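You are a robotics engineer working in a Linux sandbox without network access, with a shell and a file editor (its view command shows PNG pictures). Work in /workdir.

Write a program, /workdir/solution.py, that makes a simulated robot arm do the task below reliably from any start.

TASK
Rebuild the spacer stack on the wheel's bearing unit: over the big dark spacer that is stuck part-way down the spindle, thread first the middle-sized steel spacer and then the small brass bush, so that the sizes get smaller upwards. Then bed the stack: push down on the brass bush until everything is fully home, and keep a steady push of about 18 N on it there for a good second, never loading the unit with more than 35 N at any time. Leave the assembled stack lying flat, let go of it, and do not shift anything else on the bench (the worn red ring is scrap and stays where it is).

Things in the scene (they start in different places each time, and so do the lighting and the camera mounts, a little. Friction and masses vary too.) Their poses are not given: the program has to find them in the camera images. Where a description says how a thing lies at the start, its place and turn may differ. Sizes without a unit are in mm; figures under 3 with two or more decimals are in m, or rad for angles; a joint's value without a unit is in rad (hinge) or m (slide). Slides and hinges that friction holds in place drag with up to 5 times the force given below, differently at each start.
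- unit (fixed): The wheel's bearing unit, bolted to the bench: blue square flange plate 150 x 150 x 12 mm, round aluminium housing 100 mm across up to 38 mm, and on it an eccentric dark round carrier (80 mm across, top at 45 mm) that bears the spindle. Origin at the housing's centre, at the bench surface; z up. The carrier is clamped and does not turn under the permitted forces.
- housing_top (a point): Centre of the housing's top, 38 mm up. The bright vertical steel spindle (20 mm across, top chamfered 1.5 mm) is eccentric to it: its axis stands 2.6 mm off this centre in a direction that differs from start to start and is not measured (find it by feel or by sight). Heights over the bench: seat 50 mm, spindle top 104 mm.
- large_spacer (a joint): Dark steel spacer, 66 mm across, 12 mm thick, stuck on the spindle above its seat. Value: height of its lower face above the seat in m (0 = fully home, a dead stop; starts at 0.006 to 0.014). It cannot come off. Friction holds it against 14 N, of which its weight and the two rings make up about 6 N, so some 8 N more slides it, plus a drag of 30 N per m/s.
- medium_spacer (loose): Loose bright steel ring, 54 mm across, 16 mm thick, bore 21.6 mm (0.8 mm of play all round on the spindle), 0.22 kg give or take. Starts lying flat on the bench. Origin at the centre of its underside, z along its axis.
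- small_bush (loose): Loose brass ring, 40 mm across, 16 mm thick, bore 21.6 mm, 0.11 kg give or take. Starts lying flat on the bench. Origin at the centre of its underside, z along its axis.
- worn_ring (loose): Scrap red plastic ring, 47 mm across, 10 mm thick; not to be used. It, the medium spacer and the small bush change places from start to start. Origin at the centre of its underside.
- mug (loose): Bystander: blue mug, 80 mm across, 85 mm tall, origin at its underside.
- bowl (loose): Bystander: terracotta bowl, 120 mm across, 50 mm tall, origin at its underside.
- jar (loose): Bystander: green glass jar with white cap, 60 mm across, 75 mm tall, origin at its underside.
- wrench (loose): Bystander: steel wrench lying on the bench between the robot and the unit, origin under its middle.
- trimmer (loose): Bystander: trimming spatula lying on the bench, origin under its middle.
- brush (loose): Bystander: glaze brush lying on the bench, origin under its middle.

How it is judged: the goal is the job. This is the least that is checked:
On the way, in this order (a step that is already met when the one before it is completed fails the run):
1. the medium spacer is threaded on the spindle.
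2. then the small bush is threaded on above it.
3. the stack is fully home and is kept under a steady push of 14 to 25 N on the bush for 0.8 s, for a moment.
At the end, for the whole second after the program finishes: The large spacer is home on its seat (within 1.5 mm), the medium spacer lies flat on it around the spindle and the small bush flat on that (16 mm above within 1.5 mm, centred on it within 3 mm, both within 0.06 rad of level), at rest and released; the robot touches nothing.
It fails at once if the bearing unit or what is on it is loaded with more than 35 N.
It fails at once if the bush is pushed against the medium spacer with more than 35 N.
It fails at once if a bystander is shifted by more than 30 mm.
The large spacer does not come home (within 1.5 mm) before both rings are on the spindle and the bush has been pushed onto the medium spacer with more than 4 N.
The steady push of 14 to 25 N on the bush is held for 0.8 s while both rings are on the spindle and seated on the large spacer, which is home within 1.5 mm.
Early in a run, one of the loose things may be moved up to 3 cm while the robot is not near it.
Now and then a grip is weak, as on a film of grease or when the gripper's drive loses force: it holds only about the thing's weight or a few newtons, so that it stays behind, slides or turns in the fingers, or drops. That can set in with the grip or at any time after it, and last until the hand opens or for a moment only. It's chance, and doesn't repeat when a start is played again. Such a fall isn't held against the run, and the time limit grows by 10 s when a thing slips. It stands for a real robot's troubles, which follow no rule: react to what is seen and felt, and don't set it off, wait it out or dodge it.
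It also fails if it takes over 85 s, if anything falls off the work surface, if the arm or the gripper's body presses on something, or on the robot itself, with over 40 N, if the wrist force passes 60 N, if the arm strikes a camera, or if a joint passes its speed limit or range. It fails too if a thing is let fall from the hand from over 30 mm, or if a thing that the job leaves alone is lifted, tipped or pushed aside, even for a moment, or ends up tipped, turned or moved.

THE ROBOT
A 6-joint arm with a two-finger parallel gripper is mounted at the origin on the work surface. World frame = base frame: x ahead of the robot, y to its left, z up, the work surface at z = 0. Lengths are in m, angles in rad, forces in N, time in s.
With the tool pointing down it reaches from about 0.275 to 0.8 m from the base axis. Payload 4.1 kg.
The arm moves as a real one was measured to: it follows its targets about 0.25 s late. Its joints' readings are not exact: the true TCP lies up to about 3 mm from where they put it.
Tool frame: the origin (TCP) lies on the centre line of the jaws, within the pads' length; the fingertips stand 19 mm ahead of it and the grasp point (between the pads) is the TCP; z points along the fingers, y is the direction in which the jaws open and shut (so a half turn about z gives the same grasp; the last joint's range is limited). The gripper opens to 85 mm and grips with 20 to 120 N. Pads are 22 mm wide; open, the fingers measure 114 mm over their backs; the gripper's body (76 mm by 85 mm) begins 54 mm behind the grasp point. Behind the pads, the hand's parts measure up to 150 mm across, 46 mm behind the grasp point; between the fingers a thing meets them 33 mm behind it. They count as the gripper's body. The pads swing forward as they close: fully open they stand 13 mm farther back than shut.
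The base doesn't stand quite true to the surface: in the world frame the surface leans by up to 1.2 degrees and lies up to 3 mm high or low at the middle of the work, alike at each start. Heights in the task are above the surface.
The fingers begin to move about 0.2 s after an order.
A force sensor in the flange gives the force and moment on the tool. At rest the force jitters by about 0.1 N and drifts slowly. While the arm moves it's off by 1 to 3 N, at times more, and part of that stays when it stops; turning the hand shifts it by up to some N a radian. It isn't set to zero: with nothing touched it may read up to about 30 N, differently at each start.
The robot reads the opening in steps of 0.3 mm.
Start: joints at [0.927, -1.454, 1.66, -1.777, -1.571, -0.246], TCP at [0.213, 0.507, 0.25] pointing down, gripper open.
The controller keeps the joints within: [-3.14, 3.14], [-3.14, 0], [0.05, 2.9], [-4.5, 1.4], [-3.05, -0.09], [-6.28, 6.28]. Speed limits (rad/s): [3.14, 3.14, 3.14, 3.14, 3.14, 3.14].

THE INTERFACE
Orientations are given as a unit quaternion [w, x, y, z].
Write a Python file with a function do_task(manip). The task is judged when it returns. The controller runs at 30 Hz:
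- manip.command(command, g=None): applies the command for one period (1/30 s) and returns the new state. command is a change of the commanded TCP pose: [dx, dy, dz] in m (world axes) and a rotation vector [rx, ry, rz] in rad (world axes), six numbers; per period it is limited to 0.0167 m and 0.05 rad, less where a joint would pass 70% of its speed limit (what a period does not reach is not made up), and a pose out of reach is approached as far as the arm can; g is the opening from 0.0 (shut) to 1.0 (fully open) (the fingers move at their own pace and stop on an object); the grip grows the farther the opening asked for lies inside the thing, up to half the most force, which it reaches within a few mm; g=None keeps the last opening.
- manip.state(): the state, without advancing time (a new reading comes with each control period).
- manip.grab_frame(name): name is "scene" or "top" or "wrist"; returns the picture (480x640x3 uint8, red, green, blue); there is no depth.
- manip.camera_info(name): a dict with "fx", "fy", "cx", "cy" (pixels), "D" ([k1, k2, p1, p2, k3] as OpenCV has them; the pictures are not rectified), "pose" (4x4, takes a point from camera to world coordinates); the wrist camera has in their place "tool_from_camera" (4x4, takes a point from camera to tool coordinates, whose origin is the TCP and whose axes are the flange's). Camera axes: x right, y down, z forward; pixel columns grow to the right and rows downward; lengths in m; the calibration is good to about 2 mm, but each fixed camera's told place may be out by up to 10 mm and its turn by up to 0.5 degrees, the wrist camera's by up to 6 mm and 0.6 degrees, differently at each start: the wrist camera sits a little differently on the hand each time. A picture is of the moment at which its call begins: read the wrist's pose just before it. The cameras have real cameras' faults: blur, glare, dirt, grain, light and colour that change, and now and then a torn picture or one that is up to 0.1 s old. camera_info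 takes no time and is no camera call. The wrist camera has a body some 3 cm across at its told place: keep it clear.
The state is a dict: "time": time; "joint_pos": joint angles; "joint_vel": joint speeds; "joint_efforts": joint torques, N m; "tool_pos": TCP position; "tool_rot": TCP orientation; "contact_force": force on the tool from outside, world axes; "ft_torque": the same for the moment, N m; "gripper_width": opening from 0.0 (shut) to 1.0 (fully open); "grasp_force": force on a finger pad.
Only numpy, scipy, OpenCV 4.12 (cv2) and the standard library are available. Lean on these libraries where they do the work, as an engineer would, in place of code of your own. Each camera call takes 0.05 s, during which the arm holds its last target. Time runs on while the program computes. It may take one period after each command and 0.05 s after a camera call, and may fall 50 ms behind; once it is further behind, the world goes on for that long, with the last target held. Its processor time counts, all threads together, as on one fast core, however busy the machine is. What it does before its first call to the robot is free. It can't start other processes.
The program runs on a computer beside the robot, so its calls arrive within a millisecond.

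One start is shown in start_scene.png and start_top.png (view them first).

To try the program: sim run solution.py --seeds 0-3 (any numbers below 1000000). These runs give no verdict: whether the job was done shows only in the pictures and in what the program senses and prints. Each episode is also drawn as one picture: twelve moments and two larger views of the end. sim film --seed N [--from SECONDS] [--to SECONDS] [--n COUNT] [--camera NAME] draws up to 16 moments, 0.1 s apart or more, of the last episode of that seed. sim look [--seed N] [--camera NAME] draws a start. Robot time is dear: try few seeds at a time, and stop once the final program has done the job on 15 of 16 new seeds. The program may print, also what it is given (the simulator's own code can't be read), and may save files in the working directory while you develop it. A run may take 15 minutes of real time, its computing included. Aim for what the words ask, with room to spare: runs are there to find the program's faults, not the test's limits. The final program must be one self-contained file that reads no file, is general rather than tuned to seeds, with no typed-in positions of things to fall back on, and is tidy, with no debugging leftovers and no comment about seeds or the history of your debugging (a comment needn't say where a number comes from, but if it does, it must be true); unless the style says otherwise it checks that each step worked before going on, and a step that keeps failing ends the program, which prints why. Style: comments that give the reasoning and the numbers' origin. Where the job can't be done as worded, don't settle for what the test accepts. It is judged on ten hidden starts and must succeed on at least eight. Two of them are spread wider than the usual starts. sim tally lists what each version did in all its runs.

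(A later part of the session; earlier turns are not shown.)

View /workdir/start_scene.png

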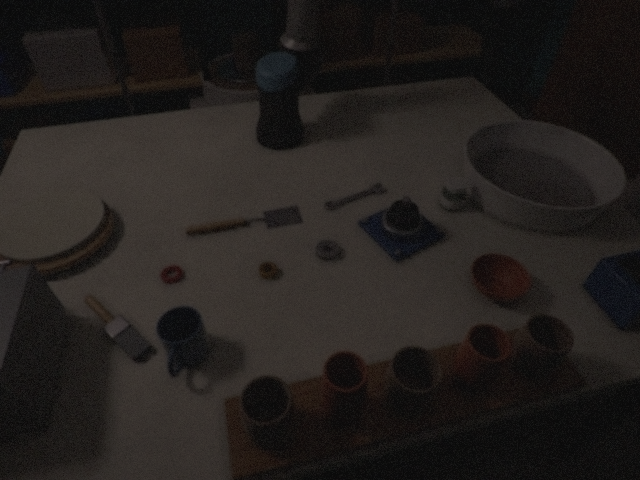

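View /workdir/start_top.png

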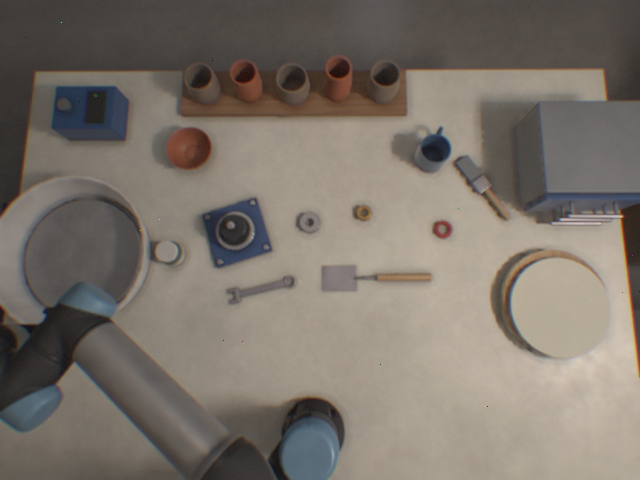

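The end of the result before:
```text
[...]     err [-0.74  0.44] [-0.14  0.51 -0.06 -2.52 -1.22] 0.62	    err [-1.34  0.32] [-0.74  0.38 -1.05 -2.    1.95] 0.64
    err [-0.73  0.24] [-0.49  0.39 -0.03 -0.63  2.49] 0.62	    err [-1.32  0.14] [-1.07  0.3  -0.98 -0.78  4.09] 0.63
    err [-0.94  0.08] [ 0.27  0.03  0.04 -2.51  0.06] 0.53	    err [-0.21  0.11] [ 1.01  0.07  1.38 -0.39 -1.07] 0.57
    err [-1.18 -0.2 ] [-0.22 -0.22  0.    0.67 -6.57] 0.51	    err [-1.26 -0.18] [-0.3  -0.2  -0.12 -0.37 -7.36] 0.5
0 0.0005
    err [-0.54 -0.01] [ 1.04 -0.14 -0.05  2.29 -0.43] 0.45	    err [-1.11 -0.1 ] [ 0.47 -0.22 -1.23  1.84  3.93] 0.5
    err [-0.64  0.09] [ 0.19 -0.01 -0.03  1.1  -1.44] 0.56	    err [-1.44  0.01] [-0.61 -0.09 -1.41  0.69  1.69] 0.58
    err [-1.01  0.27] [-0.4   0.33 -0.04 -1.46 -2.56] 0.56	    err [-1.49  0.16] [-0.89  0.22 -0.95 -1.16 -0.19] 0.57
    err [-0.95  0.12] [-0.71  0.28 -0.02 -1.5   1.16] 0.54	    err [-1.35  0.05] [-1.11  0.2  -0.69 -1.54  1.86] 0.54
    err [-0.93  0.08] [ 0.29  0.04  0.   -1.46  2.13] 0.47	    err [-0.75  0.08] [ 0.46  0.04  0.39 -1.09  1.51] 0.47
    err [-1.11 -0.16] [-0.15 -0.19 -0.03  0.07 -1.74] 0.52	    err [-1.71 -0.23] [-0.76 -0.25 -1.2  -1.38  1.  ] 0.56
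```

```bash
cd /workdir; python3 - <<'E'
s=open('solution.py').read()
def rep(a,b):
    global s
    assert s.count(a)==1,a
    s=s.replace(a,b)
def between(a,b,new):
    global s
    i=s.index(a); j=s.index(b,i) if b else len(s)
    s=s[:i]+new+s[j:]
rep("BEVEL = 0.001                               # of the rings' rims, as judged from pictures\n","")
rep("FULL_OPENING = 0.085\n","FULL_OPENING = 0.085\nBEVEL = 0.0003          # rounded rims show this far inside their size, as fitted to pictures\n")
rep("for radius in (ring.radius, BORE)]","for radius in (ring.radius - BEVEL, BORE + BEVEL)]")
rep("    # Triangulated in seven starts, the rounded rims showed some 0.3 mm inside their nominal size.\n","")
rep("(radius - 0.0003)","(radius - BEVEL)")
rep("        tip = self.spindle - grip\n","""        # Feeling for the bore's walls showed that the aim by sight lies 0.7 mm too far along x.
        tip = self.spindle - grip - 0.0007 * heading(0)
""")
rep("tip[2] = arm.pos[2]\n            arm.move(arm.pos + 0.002 * UP, settle=False)","tip[2] = max(tip[2], arm.pos[2])\n            arm.move(at_height(arm.pos, tip[2] + 0.002), settle=False)")
between("    def inspect(","    def fit_on",'''    def inspect(self, ring, rest):
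        """Look at the spindle. Returns the ring's pose, or None if it is not there, and a view.

        From straight above, the large spacer passes for a smaller ring higher up. A second,
        slanting view tells them apart.
        """
        self.arm.rise()
        self.arm.move(at_height(self.spindle, TRAVEL_Z), hand_down(0))
        slanting = self.look()
        above = self.look_down_on(self.spindle, TRAVEL_Z)
        threaded = [at_height(self.spindle, self.bench + rest + gap) for gap in (0.006, 0.012)]
        perched = [top - THICK * UP for top in spot_ring(above, ring, self.spindle + THICK * UP,
                                                         0.13, 0.001, 1, farthest=0.012)]
        fits = [fit_ring([above, slanting], ring, np.r_[start, 0, 0], tilt=0.03)
                for start in threaded + perched]
        report(self.arm, f"inspect {[(np.round(1e3*(p[:3]-self.spindle),1),round(q,2)) for p,q in fits]}")
        pose, quality = best_fit(fits)
        return pose if quality > SEEN else None, above

''')
rep("view, pose = self.inspect","pose, view = self.inspect")
rep("def spot_ring(view, ring, centre, half, cell, spindle, count, reach=np.inf):","def spot_ring(view, ring, centre, half, cell, count, spindle=None, farthest=np.inf):")
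rep("< reach), 0.25","< farthest), 0.25")
rep("0.002, unit, 3)","0.002, 3, unit)")
rep("0.001, self.spindle, 2)","0.001, 2, self.spindle)")
open('solution.py','w').write(s)
E
cat > t7.py <<'E'
from dv import *
import sys,glob,os
from solution import *
out=[]
for f in sorted(glob.glob('d/r_*'),key=os.path.getmtime):
    o,vs=load(f); sp=o['spindle']
    if '8242' in f:
        L=o['L']
        for r in L[(L[:,0]>16.7)&(L[:,0]<18.4)][::2]: print(f'{r[0]:.2f}',r[4:7]*1e3,r[7:10],f'{r[13]*1e3:.1f} {r[14]:.0f}')
    if '4998' in f or len(vs)<6: continue
    for i,v in enumerate(vs[5:],5):
        if v.held or v.tool[2,3]<.14 or np.linalg.norm((v.eye-sp)[:2])<.03: continue
        for ring in (SPACER,BUSH):
            for top in spot_ring(v,ring,at_height(v.eye,.016),.14,.001,1,sp,.04):
                y=grasp_yaw(v,ring,top,sp); P=Plan(v,top-.012*UP,.13,.0015)
                im=(P.image*200/np.median(P.image)).clip(0,255).astype(np.uint8)[...,::-1].copy()
                rg=P.tint[...,0]-P.tint[...,1]; gb=P.tint[...,1]-P.tint[...,2]; c=np.clip(np.hypot(rg,gb)/.15-.7,0,1)
                m=(np.dstack([c*(rg+gb<-.1),P.edges**2,c])*255).astype(np.uint8)
                for I in (im,m):
                    for w,h in ((.013,ring.radius+.0205),(.02,.075)): cv2.polylines(I,[cv2.boxPoints(((87,87),(2*w/.0015,2*h/.0015),np.degrees(y))).astype(int)],True,(0,255,255))
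                out.append(cv2.resize(np.hstack([im,m]),None,fx=1.5,fy=1.5))
sheet(out,3)
E
python3 t7.py
```

View /workdir/m.png

```text
16.73 [ 660.1  -174.13   12.16] [-0.38  0.   -0.21] 65.9 0
16.80 [ 660.1  -174.14   13.27] [-0.02 -0.49  0.1 ] 65.9 0
16.87 [ 660.14 -174.16   14.52] [-0.51 -0.25 -0.25] 65.9 0
16.93 [ 660.16 -174.15   15.44] [-0.31 -0.48  0.26] 65.9 0
17.00 [ 660.16 -174.15   16.06] [-0.84 -0.23 -0.02] 65.9 0
17.07 [ 660.15 -174.16   16.44] [-0.41  0.13 -0.12] 65.9 0
17.13 [ 660.15 -174.15   16.68] [-0.69 -0.32 -0.12] 58.0 0
17.20 [ 660.55 -174.37   17.51] [-0.54 -0.33  5.16] 51.6 62
17.27 [ 660.52 -174.35   17.49] [ 0.54 -1.2   3.43] 51.6 62
17.33 [ 660.5  -174.34   17.49] [ 0.61 -0.84  3.31] 51.6 62
17.40 [ 660.36 -174.27   17.36] [ 0.56 -0.7   3.37] 51.0 55
17.47 [ 660.21 -174.21   17.18] [ 0.64 -0.72  0.41] 51.9 18
17.53 [ 660.1  -174.16   17.24] [ 0.06  0.15 -0.61] 51.9 13
17.60 [ 659.99 -174.1    18.28] [ 0.18 -0.37 -1.72] 51.9 12
17.67 [ 659.92 -174.07   21.4 ] [ 0.75 -0.29 -2.58] 51.9 11
17.73 [ 659.96 -174.09   27.24] [ 0.62 -0.9  -1.44] 51.9 7
17.80 [ 660.1  -174.12   35.9 ] [-0.19 -0.5   0.37] 46.2 0
17.87 [ 660.29 -174.23   47.08] [ 0.01 -0.3  -0.84] 44.0 0
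17.93 [ 660.63 -174.4    59.37] [-0.01  1.08  1.73] 44.0 0
18.00 [ 660.95 -174.52   66.72] [-0.02  0.04  1.04] 44.0 0
18.07 [ 660.82 -174.44   66.99] [-0.05 -0.25  0.47] 44.0 0
18.13 [ 660.46 -174.29   64.47] [ 0.06 -0.25  0.26] 44.0 0
18.20 [ 660.29 -174.22   62.2 ] [-0.13 -1.03 -0.23] 47.5 0
18.27 [ 660.22 -174.19   60.61] [-0.27 -0.81 -0.64] 57.0 0
18.33 [ 660.19 -174.18   59.58] [ 0.58 -0.65 -0.85] 65.6 0
```

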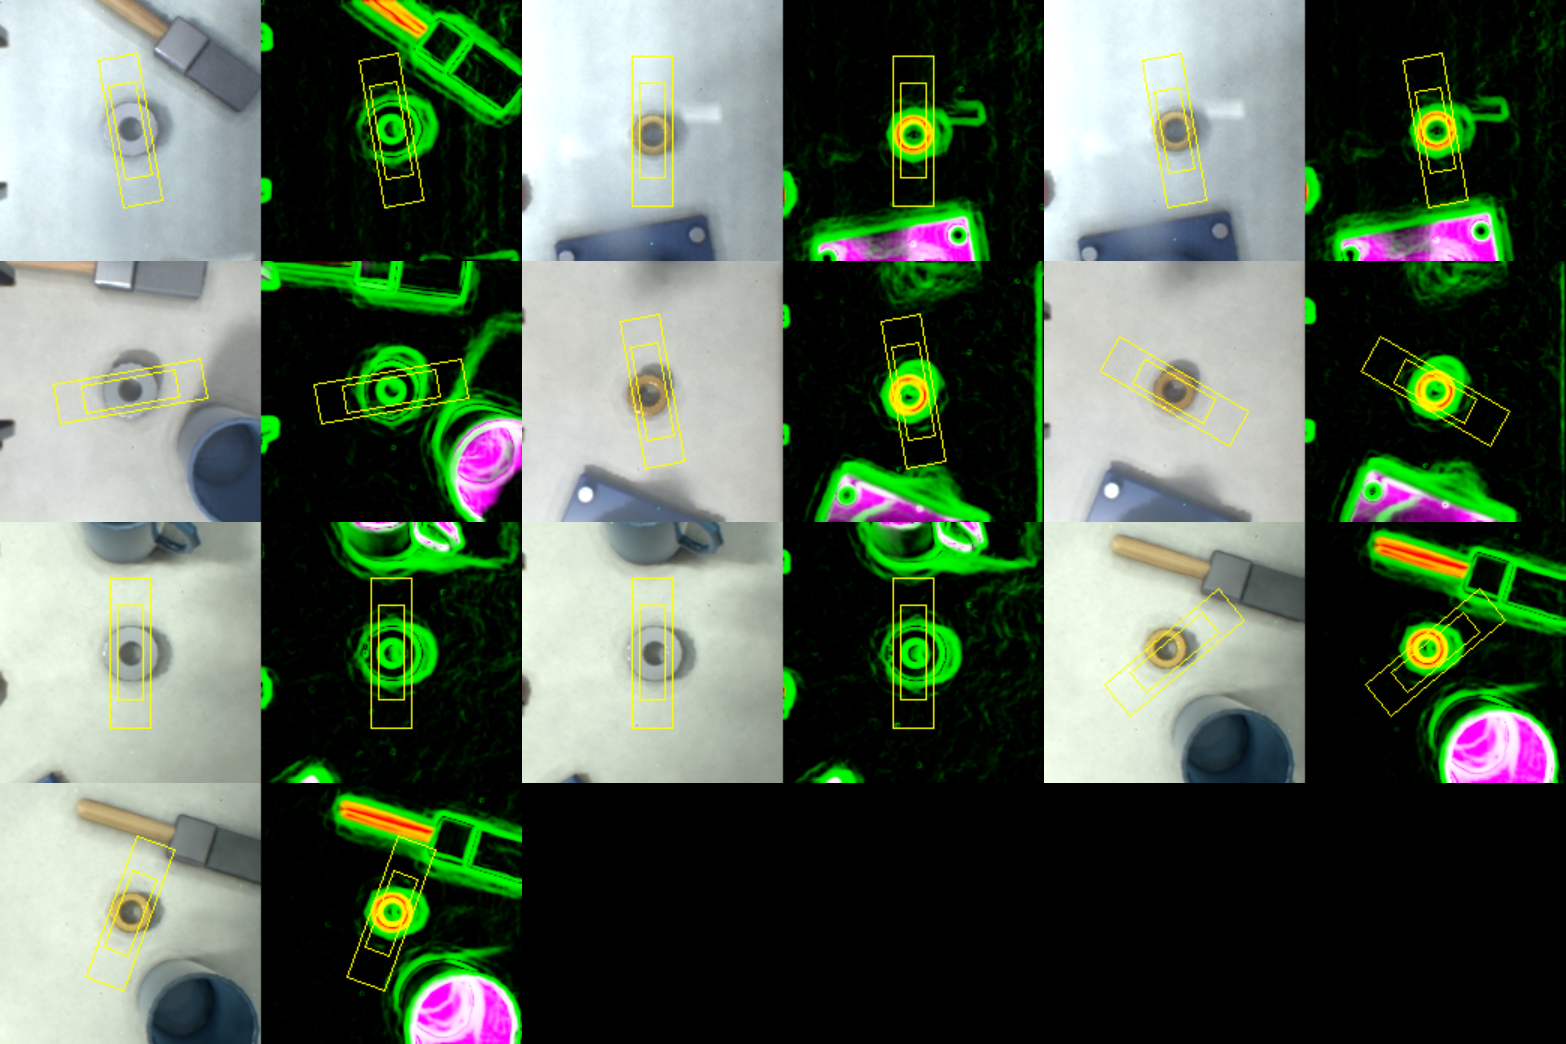

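```bash
cd /workdir; python3 - <<'E'
s=open('solution.py').read()
def rep(a,b):
    global s
    assert s.count(a)==1,a
    s=s.replace(a,b)
def between(a,b,new):
    global s
    i=s.index(a); j=s.index(b,i) if b else len(s)
    s=s[:i]+new+s[j:]
rep("FULL_OPENING = 0.085\n","MUG_Z = 0.085\nFULL_OPENING = 0.085\n")
between("def grasp_yaw","# ---------------------------------------------------------------- the job",'''def grasp_yaw(view, ring, top, spindle):
    """The turn of the hand that keeps it farthest from the ring's neighbours.

    The view is from straight above the ring, so whatever stands near leans outwards in it and
    its foot shows where it really is.
    """
    plan = Plan(view, top - 0.012 * UP, 0.17, 0.002)
    red_green = plan.tint[..., 0] - plan.tint[..., 1]
    green_blue = plan.tint[..., 1] - plan.tint[..., 2]
    coloured = np.clip(np.hypot(red_green, green_blue) / 0.15 - 0.7, 0, 1)
    from_spindle = plan.distance_to(spindle)
    # Grey tools show only by their edges. So do shadows, above all the ring's own, close to it.
    beyond = plan.distance_to(top) - ring.radius
    low = (coloured * (beyond > 0.005) + 0.5 * plan.edges ** 2 * np.clip(beyond / 0.012 - 0.4, 0, 1)
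           + 5 * (from_spindle < HOUSING_R + 0.005))
    # Of the things among the rings only the mug reaches up to the knuckles. Its inside is what
    # shows as blue, so blue places (the unit's flange aside) are traced up to its rim's height.
    mug = coloured * (red_green + green_blue < -0.1) * (from_spindle > 0.115)
    shrink = 1 - MUG_Z / (view.eye[2] - top[2] + THICK)
    at_rim = view.eye + shrink * (plan.points - view.eye)

    def nearness(points, yaw, half_width, half_span, fade):
        """1 under a rectangle about the ring, fading outside it."""
        along, across = (np.abs((points - top) @ heading(a)) for a in (yaw, yaw + np.pi / 2))
        return np.exp(-np.hypot(np.maximum(along - half_width, 0),
                                np.maximum(across - half_span, 0)) / fade)

    def cost(yaw):
        # Task: a finger is 14.5 mm thick, and the knuckles measure 150 mm across.
        fingers = nearness(plan.points, yaw, 0.013, ring.radius + JAW_GAP + 0.0145, 0.006)
        knuckles = nearness(at_rim, yaw, 0.020, 0.075, 0.008)
        return (low * fingers).sum() + (mug * knuckles).sum() + 3 * abs(yaw)    # turning takes time

    return min(np.radians(np.arange(-90, 90, 10)), key=cost)


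''')
rep("arm.feel_down(place.pos[2] - TIP_GAP, 0.012)","arm.feel_down(place.pos[2] - TIP_GAP, 0.02, slow=(place.pos[2] + 0.012, 0.007))")
open('solution.py','w').write(s)
h=open('harness.py').read()
h=h.replace("def _step(self,*a,**k):\n","def _step(self,*a,**k):\n    if self.state['time']>82 and not _T: _T.append(1); _dump()\n")
h=h[:h.index("        j=_J[0]")]+"""        _dump()
def _dump():
    j=_J[0]; name=f"/workdir/d/r_{int(_tm.time()*100)%10**8}.pkl"; print(name)
    _pk.dump(dict(V=_V,L=np.array(_L),spindle=j.spindle,mount=j.mount),open(name,'wb'))
"""
open('harness.py','w').write(h)
E
cat solution.py harness.py > dev.py; sim run dev.py --seeds 11,41,3,31
```

```text
seed 11: ran (76.92 s, 1.03 s of it while the program computed)
  peaks (forces smoothed over 0.04 s; joint_speed as a share of its limit): {'wrist_N': 51.08, 'joint_speed': 0.52}
  printed:
    [ 11.1 s] spindle top at (613.8, 113.8, 105.2) mm, fit 0.78
    [ 15.8 s] medium spacer at (443.6, -66.3, 0.2) mm, fit 0.54, hand turned 50 deg
    [ 18.1 s] bench felt -0.6
    [ 21.5 s] in the hand: [-0.2  0.5  0.   2.1 -0.6], fit 0.52; free [  0.9   0.7   1.8  12.9 -19.7], fit 0.56
    [ 25.9 s] medium spacer set down 14.3 mm above home
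    [ 28.7 s] inspect [(array([  0.1,   0.2, -29.9]), 0.46), (array([  0. ,  -0.1, -28. ]), 0.58), (array([2. , 0.5, 1.8]), 0.45)]
    [ 28.7 s] medium spacer is on the spindle
    [ 33.3 s] small bush at (605.2, -236.4, 0.7) mm, fit 0.59, hand turned -40 deg
    [ 35.8 s] bench felt -2.1
    [ 39.5 s] in the hand: [-1.1  0.4  0.   1.6 -1.9], fit 0.42; free [   3.9    1.1    6.4   16.3 -107.8], fit 0.57
    [ 46.4 s] the ring stands on the spindle's tip; trying beside
    [ 51.3 s] the ring stands on the spindle's tip; trying beside
    [ 57.2 s] small bush set down 21.2 mm above home
    [ 64.8 s] inspect [(array([  0.4,   0.5, -18.7]), 0.44), (array([ -0.1,   0.1, -11.6]), 0.48), (array([-0.7, -2. , -0.7]), 0.33)]
    [ 64.8 s] small bush is on the spindle
    [ 75.6 s] done: held 17.6 N with the stack -0.3 mm from home
    /workdir/d/r_22109597.pkl
seed 41: ran (64.26 s, 1.14 s of it while the program computed)
  peaks (forces smoothed over 0.04 s; joint_speed as a share of its limit): {'wrist_N': 18.95, 'joint_speed': 0.42}
  printed:
    [ 11.6 s] spindle top at (657.5, 252.7, 106.4) mm, fit 0.79
    [ 16.0 s] medium spacer at (550.3, -23.5, -4.4) mm, fit 0.23, hand turned 0 deg
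    [ 16.0 s] medium spacer: the close view does not agree with the first
    [ 20.5 s] medium spacer at (548.8, -22.8, 1.5) mm, fit 0.62, hand turned 0 deg
    [ 22.8 s] bench felt -1.1
    [ 26.3 s] in the hand: [-0.6  0.5  0.   0.6  1.3], fit 0.61; free [-0.5  0.6  0.1  8.4  0.9], fit 0.62
    [ 31.7 s] medium spacer set down 9.6 mm above home
    [ 34.5 s] inspect [(array([ -0.5,   0.2, -33.9]), 0.54), (array([ -0.5,   0.2, -33.4]), 0.54), (array([ 1.6, -0.4, -0.4]), 0.44)]
    [ 34.5 s] medium spacer is on the spindle
    [ 39.7 s] small bush at (602.0, -361.2, -0.8) mm, fit 0.66, hand turned 0 deg
    [ 42.1 s] bench felt -1.8
    [ 46.8 s] in the hand: [-0.9  0.3  0.   2.   3.5], fit 0.57; free [-0.8  0.6  0.2 20.6  9.3], fit 0.59
    [ 51.4 s] small bush set down 9.4 mm above home
    [ 54.1 s] inspect [(array([ -1. ,  -0.2, -18.3]), 0.51), (array([ -0.5,  -0.3, -15.7]), 0.52), (array([0.7, 0. , 0.8]), 0.45)]
    [ 54.1 s] small bush is on the spindle
    [ 63.0 s] done: held 17.6 N with the stack -0.3 mm from home
    /workdir/d/r_22108093.pkl
seed 3: ran (66.78 s, 1.27 s of it while the program computed)
  peaks (forces smoothed over 0.04 s; joint_speed as a share of its limit): {'wrist_N': 17.9, 'joint_speed': 0.51}
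  printed:
    [ 11.3 s] spindle top at (454.9, 155.1, 105.4) mm, fit 0.76
    [ 15.8 s] medium spacer at (577.2, -67.8, 0.7) mm, fit 0.60, hand turned 50 deg
    [ 18.0 s] bench felt -0.9
    [ 19.9 s] medium spacer: it slipped out of the fingers
    [ 24.4 s] medium spacer at (601.6, -63.6, 1.6) mm, fit 0.56, hand turned 20 deg
    [ 26.7 s] bench felt -1.6
    [ 30.1 s] in the hand: [-0.8  0.3 -0.  -1.   1.3], fit 0.59; free [-1.2  0.2 -0.6 -3.5  9. ], fit 0.59
    [ 34.8 s] medium spacer set down 12.7 mm above home
    [ 37.6 s] inspect [(array([ -0.2,  -0. , -31.6]), 0.54), (array([ -0.2,  -0.1, -30.8]), 0.53), (array([ 0.1,  1.8, -1.6]), 0.34)]
    [ 37.6 s] medium spacer is on the spindle
    [ 43.6 s] small bush at (457.4, -402.6, -3.3) mm, fit 0.62, hand turned 70 deg
    [ 45.8 s] bench felt -0.2
    [ 50.2 s] in the hand: [-0.2  0.2 -0.  -2.5  1.1], fit 0.63; free [  0.5   0.    0.3 -26.3 -34.9], fit 0.58
    [ 54.2 s] small bush set down 12.5 mm above home
    [ 56.9 s] inspect [(array([ -0.8,  -0. , -18.7]), 0.41), (array([ -1.1,   0.2, -14. ]), 0.58), (array([ 1.4,  0.6, -1.8]), 0.37)]
    [ 56.9 s] small bush is on the spindle
    [ 65.5 s] done: held 18.1 N with the stack -0.3 mm from home
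    /workdir/d/r_22110695.pkl
seed 31: ran (65.81 s, 1.26 s of it while the program computed)
  peaks (forces smoothed over 0.04 s; joint_speed as a share of its limit): {'wrist_N': 17.28, 'joint_speed': 0.41}
  printed:
    [ 11.9 s] spindle top at (571.6, -48.6, 103.9) mm, fit 0.72
    [ 16.2 s] medium spacer at (519.7, -398.2, -3.1) mm, fit 0.40, hand turned -10 deg
    [ 18.4 s] bench felt -0.0
    [ 19.7 s] medium spacer: it slipped out of the fingers
    [ 24.1 s] medium spacer at (520.2, -399.4, -2.6) mm, fit 0.41, hand turned -10 deg
    [ 26.4 s] bench felt -0.5
    [ 30.1 s] in the hand: [-0.6  0.4  0.   2.9 -1.3], fit 0.39; free [ -0.1   0.8   1.1  40.4 -12.5], fit 0.44
    [ 36.0 s] medium spacer set down 6.8 mm above home
    [ 38.8 s] inspect [(array([ -0.2,   0.1, -34.6]), 0.5), (array([ -0.4,   0.1, -33.9]), 0.49), (array([-0.4, -1.6,  0.4]), 0.37)]
    [ 38.8 s] medium spacer is on the spindle
    [ 42.8 s] small bush at (695.7, -188.8, 1.2) mm, fit 0.47, hand turned -40 deg
    [ 45.3 s] bench felt -2.0
    [ 48.4 s] in the hand: [-0.9  0.5  0.   3.1 -4.7], fit 0.40; free [  0.1   0.8   1.8  27.2 -34.5], fit 0.50
    [ 53.2 s] small bush set down 8.6 mm above home
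    [ 56.0 s] inspect [(array([ -0.3,   0. , -19.9]), 0.46), (array([ -1.3,  -0.6, -17.7]), 0.45), (array([-2.3,  0.2, -2.9]), 0.38)]
    [ 56.0 s] small bush is on the spindle
    [ 64.5 s] done: held 17.7 N with the stack -0.3 mm from home
    /workdir/d/r_22109343.pkl
seed 3 drawn, picture: /workdir/pics/film_16_3.png
seed 11 drawn, picture: /workdir/pics/film_16_11.png
seed 31 drawn, picture: /workdir/pics/film_16_31.png
seed 41 drawn, picture: /workdir/pics/film_16_41.png
4 run
```

```bash
cd /workdir; cat > t8.py <<'E'
from dv import *
from solution import *
o,vs=load('d/r_22109597.pkl'); L=o['L']
for r in L[(L[:,0]>36)&(L[:,0]<62)][::5]: print(f'{r[0]:.2f}',r[1:4]*1e3,r[4:7]*1e3,r[7:10],r[10:13],f'{r[13]*1e3:.1f} {r[14]:.0f}')
out=[]
for f in ('d/r_22109597.pkl','d/r_22109343.pkl','d/r_22108093.pkl'):
  o,vs=load(f)
  for ring in (SPACER,BUSH):
    v=[v for v in vs if v.held==ring.name][0]; j=v.tool[:3,1]
    st=np.r_[v.tool[:3,3]-(TIP_GAP+tip_reach(2*ring.radius-.003))*UP,0,0]
    a=fit_ring([v],ring,st,height=.0002,jaws=j)
    b=best_fit([fit_ring([v],ring,st+[0,0,s,0,t],tilt=.05,jaws=j) for s in (0,-.006) for t in (0,.3,-.3)])
    for p,q in (a,b):
        x=ring_outline(ring,j)(p,v); out.append(draw(v,x[0][x[2]][::2],55))
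sheet(out,4)
E
python3 t8.py
```

View /workdir/m.png

```text
36.02 [ 605.16 -236.44   18.39] [ 605.12 -236.43   14.96] [ 0.11 -0.17  0.41] [-0.01  0.02  0.04] 51.9 0
36.19 [ 605.16 -236.44   18.39] [ 605.17 -236.46   17.16] [ 0.26 -0.15  0.04] [-0.01  0.02  0.03] 51.9 0
36.36 [ 605.16 -236.44   18.39] [ 605.17 -236.45   18.05] [-0.12  0.12 -0.23] [-0.02  0.    0.04] 48.4 0
36.52 [ 605.16 -236.44   18.39] [ 605.4  -236.59   18.68] [ 0.88 -0.04  2.77] [-0.08 -0.13  0.03] 37.3 60
36.69 [ 605.16 -236.44   18.92] [ 605.36 -236.58   18.69] [ 0.86 -0.33  2.33] [-0.09 -0.13  0.04] 37.3 60
36.86 [ 605.16 -236.44   36.35] [ 605.02 -236.37   19.59] [-0.31 -0.62 -2.6 ] [-0.    0.02  0.03] 37.3 60
37.02 [ 605.16 -236.44   71.7 ] [ 605.01 -236.37   31.64] [-0.21 -0.15 -2.77] [-0.01  0.02  0.04] 37.3 60
37.19 [ 605.16 -236.44  110.35] [ 605.41 -236.62   59.02] [ 0.77 -0.06 -0.31] [-0.01  0.01  0.03] 37.3 60
37.36 [ 605.16 -236.44  136.34] [ 605.8  -236.86   93.63] [ 1.71 -0.44  0.11] [-0.02  0.01  0.04] 37.3 60
37.52 [ 605.21 -234.49  141.01] [ 605.77 -236.82  122.15] [-0.35 -0.39 -0.35] [-0.01  0.01  0.04] 37.3 60
37.69 [ 605.74 -212.98  141.01] [ 605.47 -234.21  135.38] [-0.23 -0.03 -1.34] [-0.1   0.02  0.04] 37.3 60
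37.86 [ 606.79 -170.5   141.01] [ 605.77 -218.69  139.37] [-0.2  -0.45 -0.61] [-0.15  0.01  0.04] 37.3 60
38.02 [ 608.22 -112.93  141.01] [ 607.07 -184.83  140.5 ] [-1.31 -0.48 -0.82] [-0.13  0.01  0.05] 37.3 60
38.19 [609.82 -48.23 141.01] [ 609.06 -134.81  140.84] [-1.71 -1.89 -1.53] [-0.09  0.    0.05] 37.3 60
38.36 [611.37  14.67 141.01] [611.16 -74.96 140.92] [ 1.39 -0.61 -1.48] [-0.03  0.    0.06] 37.3 60
38.52 [612.67  67.06 141.01] [612.85 -13.39 140.94] [ 0.5  -0.01  0.36] [0.02 0.01 0.07] 37.3 60
38.69 [613.53 101.71 141.01] [613.81  41.53 140.93] [ 0.36 -1.6  -1.14] [0.07 0.01 0.08] 37.3 60
38.86 [613.83 113.82 141.01] [614.1   82.33 140.93] [-0.59 -0.91 -1.15] [0.11 0.   0.08] 37.3 60
39.02 [613.83 113.82 141.01] [613.94 103.88 140.91] [ 0.44 -0.83 -1.31] [0.07 0.01 0.09] 37.3 60
39.19 [613.83 113.82 141.01] [613.81 111.08 140.89] [ 0.21 -0.71 -0.13] [-0.    0.01  0.08] 37.3 60
39.36 [613.83 113.82 141.01] [613.77 113.1  140.89] [-0.34 -1.13 -0.33] [-0.02  0.    0.09] 37.3 60
39.77 [613.59 113.71 140.24] [613.76 113.79 140.89] [-0.5  -1.57 -0.8 ] [-0.03  0.01  0.08] 37.3 60
39.93 [611.38 112.75 132.94] [613.21 113.65 139.36] [-0.3  -1.64 -0.43] [-0.03  0.01  0.08] 37.3 60
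40.10 [611.38 112.75 132.94] [612.28 113.04 135.12] [ 0.76 -0.97 -0.5 ] [-0.03 -0.16  0.09] 37.3 60
40.27 [611.38 112.75 132.94] [611.64 112.83 133.43] [ 1.05 -0.74 -1.05] [-0.03 -0.18  0.09] 37.3 60
40.43 [611.38 112.75 132.94] [611.41 112.77 132.98] [ 0.44 -1.18 -0.45] [-0.03 -0.18  0.09] 37.3 60
40.60 [611.2  112.75 129.94] [611.34 112.76 132.86] [ 0.48 -0.9  -0.12] [-0.03 -0.19  0.08] 37.3 60
40.77 [610.68 112.75 120.94] [611.25 112.76 130.05] [ 0.   -1.45 -0.32] [-0.03 -0.19  0.08] 37.3 60
40.93 [610.68 112.75 120.94] [611.48 112.71 125.35] [-2.08 -1.23 22.9 ] [-0.12  1.    0.09] 37.3 62
41.10 [610.68 112.75 120.94] [611.91 112.69 124.52] [-4.26 -1.98 33.52] [-0.15  1.79  0.09] 37.3 63
41.27 [610.68 112.75 120.94] [611.91 112.69 124.28] [-6.6  -2.58 37.11] [-0.2   2.45  0.08] 37.3 64
41.43 [610.68 112.75 120.94] [612.24 112.76 124.1 ] [ 2.68 -1.73 28.54] [-0.05 -0.24  0.1 ] 37.3 63
41.60 [610.68 112.75 120.94] [613.03 112.68 123.33] [25.98  0.57 -0.05] [ 0.53 -7.16  0.03] 37.3 60
41.77 [610.68 112.75 120.94] [613.29 112.75 122.23] [30.14  1.8  -3.35] [ 0.81 -8.32  0.01] 37.3 60
41.93 [610.68 112.75 120.94] [613.3  112.75 122.21] [30.22  1.86 -3.11] [ 0.81 -8.31  0.01] 37.3 60
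42.10 [610.68 112.75 120.94] [613.3  112.75 122.21] [30.12  1.93 -3.07] [ 0.81 -8.31  0.01] 37.3 60
42.27 [613.05 112.75 122.09] [613.3  112.74 122.21] [30.15  1.84 -3.05] [ 0.81 -8.31  0.01] 37.3 60
42.43 [610.68 112.75 120.94] [613.04 112.76 122.09] [35.06  2.32 -3.4 ] [ 0.91 -9.53 -0.  ] 37.3 60
42.60 [610.68 112.75 120.94] [612.59 112.78 121.89] [44.11  3.05 -3.78] [  1.23 -12.    -0.04] 37.3 60
42.77 [610.68 112.75 120.94] [612.43 112.77 121.81] [47.36  3.61 -4.02] [  1.32 -12.99  -0.04] 37.3 60
42.93 [610.68 112.75 120.94] [612.39 112.76 121.81] [48.86  3.62 -4.3 ] [  1.36 -13.33  -0.05] 37.3 60
43.10 [610.68 112.75 120.94] [612.38 112.76 121.8 ] [49.1   3.66 -4.27] [  1.38 -13.4   -0.05] 37.3 60
43.27 [610.68 112.75 120.94] [612.37 112.76 121.8 ] [49.26  3.57 -4.5 ] [  1.37 -13.43  -0.05] 37.3 60
43.43 [610.68 112.75 120.94] [612.38 112.77 121.79] [48.97  3.64 -4.53] [  1.37 -13.44  -0.05] 37.3 60
43.60 [610.68 112.75 120.94] [612.38 112.76 121.79] [49.24  3.46 -4.5 ] [  1.37 -13.43  -0.05] 37.3 60
43.77 [610.68 112.75 120.94] [612.38 112.76 121.79] [49.12  3.79 -4.48] [  1.37 -13.43  -0.05] 37.3 60
43.93 [610.68 112.75 120.94] [612.38 112.77 121.8 ] [49.16  3.61 -4.2 ] [  1.37 -13.43  -0.05] 37.3 60
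44.10 [610.68 112.75 120.77] [612.38 112.76 121.8 ] [ 0.16 -0.2  -0.04] [  1.37 -13.43  -0.05] 37.3 60
44.27 [610.68 112.75 119.94] [612.38 112.76 121.72] [-1.42  0.1   2.48] [  1.36 -13.05  -0.04] 37.3 61
44.43 [610.5  112.74 121.22] [612.35 112.76 121.61] [-1.95 -0.32  2.87] [  1.33 -12.93  -0.04] 37.3 61
44.60 [610.47 112.73 120.6 ] [612.3  112.75 121.75] [ 0.79  0.25 -1.42] [  1.39 -13.78  -0.05] 37.3 60
44.77 [610.48 112.74 119.76] [612.28 112.74 121.63] [0.01 0.13 1.71] [  1.36 -13.35  -0.04] 37.3 60
44.93 [610.42 112.72 121.17] [612.28 112.74 121.58] [-0.69 -0.4   2.39] [  1.34 -13.23  -0.04] 37.3 61
45.10 [610.44 112.72 120.34] [612.26 112.73 121.69] [ 1.42 -0.11 -0.89] [  1.39 -13.82  -0.06] 37.3 60
45.27 [610.46 112.72 119.51] [612.26 112.72 121.56] [-1.1  -0.36  3.13] [  1.35 -13.14  -0.05] 37.3 61
45.43 [610.37 112.7  121.19] [612.27 112.72 121.59] [-0.1  -0.51  1.16] [  1.36 -13.45  -0.04] 37.3 61
45.60 [610.43 112.69 120.36] [612.24 112.7  121.7 ] [ 1.68 -0.34 -1.9 ] [  1.4  -14.01  -0.06] 37.3 60
45.77 [610.48 112.67 119.52] [612.26 112.69 121.55] [-1.09 -0.52  2.56] [  1.36 -13.23  -0.04] 37.3 61
45.93 [610.4  112.65 120.97] [612.28 112.68 121.59] [-0.17 -0.27  1.  ] [  1.37 -13.46  -0.05] 37.3 61
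46.10 [610.43 112.65 120.14] [612.26 112.67 121.66] [ 1.45 -0.18 -0.38] [  1.4  -13.79  -0.06] 37.3 60
46.27 [610.44 112.64 121.19] [612.26 112.66 121.49] [-1.48 -0.51  4.49] [  1.37 -12.96  -0.05] 37.3 61
46.43 [611.04 112.64 121.95] [612.27 112.66 121.63] [ 0.92 -0.07 -0.12] [  1.42 -13.67  -0.06] 37.3 60
46.60 [610.69 112.69 123.53] [612.45 112.69 122.14] [-1.08  0.16 -5.26] [  1.41 -13.21  -0.05] 37.3 61
46.77 [607.68 112.75 123.53] [611.97 112.68 123.28] [ 2.95 -0.28 -5.49] [  1.32 -14.31  -0.04] 37.3 61
46.93 [607.68 112.75 123.53] [607.24 112.57 124.74] [-52.34  -6.07  35.02] [-0.43  1.41  0.11] 37.3 63
47.10 [607.68 112.75 123.53] [606.94 112.56 124.83] [-45.04  -5.95  29.55] [-0.3  -0.73  0.1 ] 37.3 63
47.27 [607.68 112.75 123.53] [606.83 112.56 124.84] [-43.9   -5.88  28.94] [-0.25 -1.    0.09] 37.3 63
47.43 [607.68 112.75 123.53] [606.77 112.56 124.84] [-44.46  -5.85  29.04] [-0.24 -0.93  0.09] 37.3 63
47.60 [607.68 112.75 123.53] [606.77 112.57 124.84] [-44.04  -5.82  28.95] [-0.24 -0.97  0.1 ] 37.3 63
47.77 [607.68 112.75 123.53] [606.76 112.56 124.84] [-44.08  -5.76  29.28] [-0.25 -0.97  0.09] 37.3 63
47.93 [607.68 112.75 123.53] [606.76 112.57 124.83] [-44.34  -5.72  28.89] [-0.24 -0.98  0.1 ] 37.3 63
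48.10 [607.68 112.75 123.53] [606.76 112.57 124.83] [-44.35  -5.74  28.91] [-0.25 -0.98  0.09] 37.3 63
48.27 [607.68 112.75 123.53] [606.76 112.57 124.84] [-44.44  -5.78  28.97] [-0.25 -0.98  0.09] 37.3 63
48.43 [607.68 112.75 123.2 ] [606.77 112.56 124.84] [0.05 0.05 0.24] [-0.24 -0.97  0.09] 37.3 63
48.60 [607.67 112.75 122.37] [606.75 112.57 124.71] [-1.69 -0.01  3.53] [-0.29 -0.37  0.1 ] 37.3 63
48.77 [607.54 112.74 124.15] [606.73 112.57 124.82] [ 0.05 -0.38 -0.09] [-0.25 -0.94  0.1 ] 37.3 63
48.93 [607.54 112.74 123.31] [606.53 112.59 124.94] [-0.32  0.28 -1.67] [-0.21 -0.9   0.09] 37.3 63
49.10 [607.5  112.75 122.48] [606.52 112.57 124.77] [-2.28  0.17  3.09] [-0.26 -0.19  0.09] 37.3 63
49.27 [607.29 112.76 124.2 ] [606.49 112.59 124.86] [-0.7   0.41 -0.1 ] [-0.24 -0.78  0.1 ] 37.3 63
49.43 [607.28 112.77 123.36] [606.28 112.61 124.97] [-0.08  0.74 -2.46] [-0.2  -0.86  0.1 ] 37.3 63
49.60 [607.25 112.78 122.53] [606.25 112.62 124.8 ] [-2.53  0.66  2.16] [-0.24 -0.2   0.1 ] 37.3 63
49.77 [606.95 112.81 124.34] [606.21 112.63 124.76] [-2.35  0.12  2.49] [-0.26 -0.29  0.1 ] 37.3 63
49.93 [606.88 112.82 123.5 ] [606.   112.66 124.95] [-0.45  0.66 -2.27] [-0.18 -0.84  0.1 ] 37.3 63
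50.10 [606.87 112.83 122.67] [605.92 112.67 124.83] [-1.38  0.5   0.86] [-0.21 -0.54  0.09] 37.3 63
50.27 [606.68 112.85 124.29] [605.88 112.68 124.67] [-2.88 -0.01  4.52] [-0.26 -0.04  0.09] 37.3 63
50.43 [606.62 112.85 123.66] [605.72 112.7  124.94] [-0.62  0.55 -2.51] [-0.19 -0.85  0.09] 37.3 63
50.60 [606.61 112.85 122.82] [605.61 112.71 124.86] [-0.77  0.5  -0.05] [-0.21 -0.6   0.09] 37.3 63
50.77 [606.46 112.87 124.33] [605.58 112.71 124.63] [-4.44 -0.2   5.97] [-0.28  0.39  0.09] 37.3 63
50.93 [606.28 112.87 123.81] [605.49 112.72 124.91] [-0.63  0.21 -1.95] [-0.18 -0.83  0.09] 37.3 63
51.10 [606.27 112.87 122.98] [605.3  112.72 124.88] [-0.92  0.44 -0.89] [-0.19 -0.7   0.1 ] 37.3 63
51.27 [606.12 112.89 124.36] [605.26 112.73 124.67] [-3.89  0.17  4.86] [-0.25  0.2   0.09] 37.3 63
51.43 [605.26 112.73 126.67] [605.07 112.72 124.99] [-1.07  0.39 -2.83] [-0.14 -0.78  0.09] 37.3 63
51.60 [613.68 112.75 126.67] [604.56 112.7  125.67] [ -7.73   0.41 -10.74] [-0.19  0.72  0.09] 37.3 62
51.77 [613.68 112.75 126.67] [608.28 112.78 125.98] [ -5.98   0.81 -15.37] [-0.05  0.46  0.08] 37.3 61
51.93 [613.68 112.75 126.67] [610.38 112.75 125.99] [ -6.42   1.09 -17.11] [-0.05  0.38  0.09] 37.3 61
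52.10 [613.68 112.75 126.67] [611.03 112.75 125.99] [ -6.23   0.85 -17.26] [-0.05  0.35  0.08] 37.3 61
52.27 [613.68 112.75 126.67] [611.2  112.75 125.99] [ -5.61   0.69 -17.07] [-0.05  0.41  0.09] 37.3 61
52.43 [613.68 112.75 126.67] [611.24 112.75 125.99] [ -5.66   0.83 -17.24] [-0.06  0.4   0.09] 37.3 61
52.60 [613.68 112.75 126.67] [611.26 112.74 125.99] [ -5.56   1.19 -17.62] [-0.06  0.37  0.09] 37.3 61
52.77 [613.68 112.75 126.67] [611.26 112.75 125.98] [ -5.73   0.72 -17.4 ] [-0.05  0.37  0.08] 37.3 61
52.93 [613.68 112.75 126.67] [611.25 112.75 125.98] [ -5.59   0.87 -17.46] [-0.06  0.37  0.09] 37.3 61
53.10 [613.68 112.75 126.67] [611.26 112.75 125.98] [ -5.59   0.99 -17.41] [-0.07  0.37  0.09] 37.3 61
53.27 [613.68 112.75 126.67] [611.48 112.75 126.02] [ -5.61   0.51 -18.5 ] [-0.04  0.29  0.08] 37.3 61
53.43 [613.68 112.75 126.67] [612.63 112.73 126.09] [ -5.81   0.5  -22.02] [-0.04  0.01  0.08] 37.3 61
53.60 [613.68 112.75 126.67] [613.2  112.75 126.05] [ -5.12   0.55 -23.75] [-0.04 -0.16  0.08] 37.3 60
53.77 [613.68 112.75 126.67] [613.38 112.77 126.01] [ -4.71   1.1  -24.95] [-0.02 -0.26  0.09] 37.3 60
53.93 [613.68 112.75 126.67] [613.43 112.76 126.01] [ -4.64   1.09 -24.68] [-0.02 -0.24  0.08] 37.3 60
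54.10 [613.68 112.75 126.67] [613.44 112.76 126.01] [ -4.58   0.9  -24.85] [-0.02 -0.24  0.09] 37.3 60
54.27 [613.68 112.75 126.67] [613.44 112.77 126.01] [ -4.9    1.18 -24.84] [-0.02 -0.24  0.09] 37.3 60
54.43 [613.68 112.75 126.67] [613.44 112.76 126.01] [ -4.68   1.15 -25.  ] [-0.01 -0.25  0.09] 37.3 60
54.60 [613.68 112.75 126.67] [613.44 112.76 126.  ] [ -4.72   1.2  -24.85] [-0.02 -0.24  0.09] 37.3 60
54.77 [613.68 112.75 126.67] [613.44 112.76 126.  ] [ -4.61   1.04 -24.87] [-0.02 -0.25  0.08] 37.3 60
54.93 [613.68 112.75 126.67] [613.45 112.76 126.01] [ -4.67   1.21 -24.95] [-0.02 -0.24  0.09] 37.3 60
55.10 [613.68 112.75 125.83] [613.46 112.76 125.94] [-0.09  0.03  0.13] [-0.01 -0.26  0.08] 37.3 60
55.27 [613.68 112.75 125.  ] [613.54 112.76 125.51] [ 0.84 -0.12  1.31] [-0.   -0.43  0.08] 37.3 60
55.43 [613.75 112.75 124.17] [613.72 112.75 124.97] [ 1.99 -0.26  2.75] [ 0.   -0.69  0.08] 37.3 61
55.60 [613.91 112.75 124.24] [613.92 112.74 124.54] [ 3.   -0.03  3.89] [ 0.02 -0.85  0.08] 37.3 61
55.77 [614.16 112.74 123.96] [614.1  112.74 124.22] [5.72 0.39 0.29] [ 0.11 -1.53  0.07] 37.3 60
55.93 [614.62 112.78 123.13] [614.29 112.78 123.67] [ 4.71  0.47 -0.16] [ 0.15 -1.35  0.06] 37.3 60
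56.10 [614.95 112.81 122.29] [614.5  112.82 122.95] [3.   0.11 0.62] [ 0.12 -0.94  0.07] 37.3 60
56.27 [615.12 112.81 121.46] [614.68 112.83 122.07] [1.65 0.11 0.04] [ 0.06 -0.52  0.07] 37.3 60
56.43 [615.18 112.82 120.63] [614.8  112.83 121.17] [ 0.41 -0.46 -0.23] [ 0.01 -0.3   0.07] 37.3 60
56.60 [615.18 112.82 118.79] [614.87 112.83 120.31] [ 0.21 -0.22  0.15] [-0.02 -0.23  0.09] 37.3 60
56.77 [615.18 112.82 115.46] [614.92 112.83 118.75] [ 0.54 -0.19  0.39] [-0.02 -0.21  0.09] 37.3 60
56.93 [615.18 112.81 112.13] [614.92 112.83 116.01] [-0.26 -0.08  0.1 ] [-0.02 -0.2   0.08] 37.3 60
57.10 [614.92 112.82 114.65] [615.14 112.81 113.37] [-1.37 -0.78 10.67] [-0.06  0.38  0.08] 37.3 61
57.27 [614.92 112.82 114.65] [615.12 112.82 113.63] [ 0.84 -0.22  3.96] [-0.04 -0.33  0.09] 37.3 61
57.43 [614.92 112.82 114.65] [614.77 112.83 113.82] [-0.1  -0.03  1.02] [-0.03 -0.15  0.09] 45.5 0
57.60 [614.92 112.82 114.65] [614.72 112.84 113.98] [-0.02 -0.07  1.28] [-0.03 -0.16  0.09] 51.9 0
57.77 [614.92 112.82 126.86] [614.65 112.83 114.3 ] [0.01 0.03 0.45] [-0.03 -0.17  0.09] 51.9 0
57.93 [614.92 112.82 149.13] [614.64 112.82 123.05] [ 0.31 -0.2  -0.1 ] [-0.03 -0.16  0.08] 51.9 0
58.10 [613.93 113.72 150.  ] [615.09 112.84 139.07] [ 0.23 -0.64  0.9 ] [-0.03 -0.21  0.08] 51.9 0
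58.27 [613.83 113.82 150.  ] [614.45 113.34 146.2 ] [-0.15  0.27  0.63] [-0.03 -0.03  0.09] 51.9 0
58.43 [613.83 113.82 150.  ] [613.83 113.71 148.55] [-0.39 -0.69  0.04] [-0.03  0.    0.08] 51.9 0
58.60 [613.83 113.82 150.  ] [613.67 113.79 149.2 ] [ 0.1  -0.74  0.33] [-0.03  0.01  0.07] 51.9 0
58.77 [613.83 113.82 150.  ] [613.63 113.81 149.36] [ 0.43 -1.09  0.62] [-0.04  0.01  0.07] 51.9 0
58.93 [613.83 113.82 150.  ] [613.61 113.82 149.39] [-0.11 -0.97  0.4 ] [-0.04  0.    0.09] 51.9 0
59.10 [613.83 113.82 150.  ] [613.61 113.83 149.41] [-0.08 -0.76  0.43] [-0.04  0.01  0.07] 51.9 0
59.27 [613.83 113.82 150.  ] [613.61 113.83 149.41] [-0.   -1.    0.49] [-0.04  0.01  0.08] 51.9 0
59.43 [613.83 113.82 150.  ] [613.61 113.82 149.41] [-0.2  -1.07  0.41] [-0.03  0.01  0.08] 51.9 0
59.60 [613.83 113.82 150.  ] [613.61 113.83 149.41] [-0.02 -0.85  0.55] [-0.03  0.01  0.08] 51.9 0
59.77 [613.83 113.82 150.  ] [613.61 113.83 149.41] [-0.26 -0.99  0.61] [-0.03  0.01  0.08] 51.9 0
59.93 [613.83 113.82 150.  ] [613.61 113.82 149.41] [-0.13 -0.75  0.37] [-0.03  0.01  0.08] 51.9 0
60.10 [613.83 113.82 150.  ] [613.61 113.83 149.41] [ 0.02 -0.82  0.45] [-0.03  0.02  0.08] 51.9 0
60.27 [613.83 113.82 150.  ] [613.61 113.83 149.41] [-0.03 -0.82  0.63] [-0.03  0.01  0.08] 51.9 0
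60.43 [613.83 113.82 150.  ] [613.61 113.83 149.41] [-0.24 -1.    0.35] [-0.04  0.01  0.07] 51.9 0
60.60 [613.83 113.82 150.  ] [613.61 113.83 149.41] [-0.18 -0.96  0.5 ] [-0.03  0.    0.08] 51.9 0
60.77 [613.83 113.82 150.  ] [613.62 113.82 149.41] [-0.07 -1.04  0.63] [-0.04  0.01  0.08] 51.9 0
60.93 [613.83 113.82 150.  ] [613.61 113.83 149.41] [-0.12 -0.98  0.63] [-0.04  0.01  0.08] 51.9 0
61.10 [613.83 113.82 150.  ] [613.61 113.83 149.41] [-0.21 -0.84  0.62] [-0.04  0.01  0.09] 51.9 0
61.42 [600.41 111.81 150.  ] [613.31 113.71 149.41] [ 0.54 -0.43  0.72] [-0.03 -0.05  0.08] 51.9 0
61.58 [560.73 105.89 150.  ] [602.85 112.11 149.41] [1.49 0.39 1.32] [-0.01 -0.12  0.08] 51.9 0
61.75 [533.59 101.84 150.  ] [574.63 107.75 149.85] [-0.99 -0.57  1.25] [-0.04  0.01  0.08] 51.9 0
61.92 [532.71 101.7  150.  ] [548.05 103.86 149.99] [-0.01 -0.96  0.52] [-0.05  0.11  0.08] 51.9 0
```

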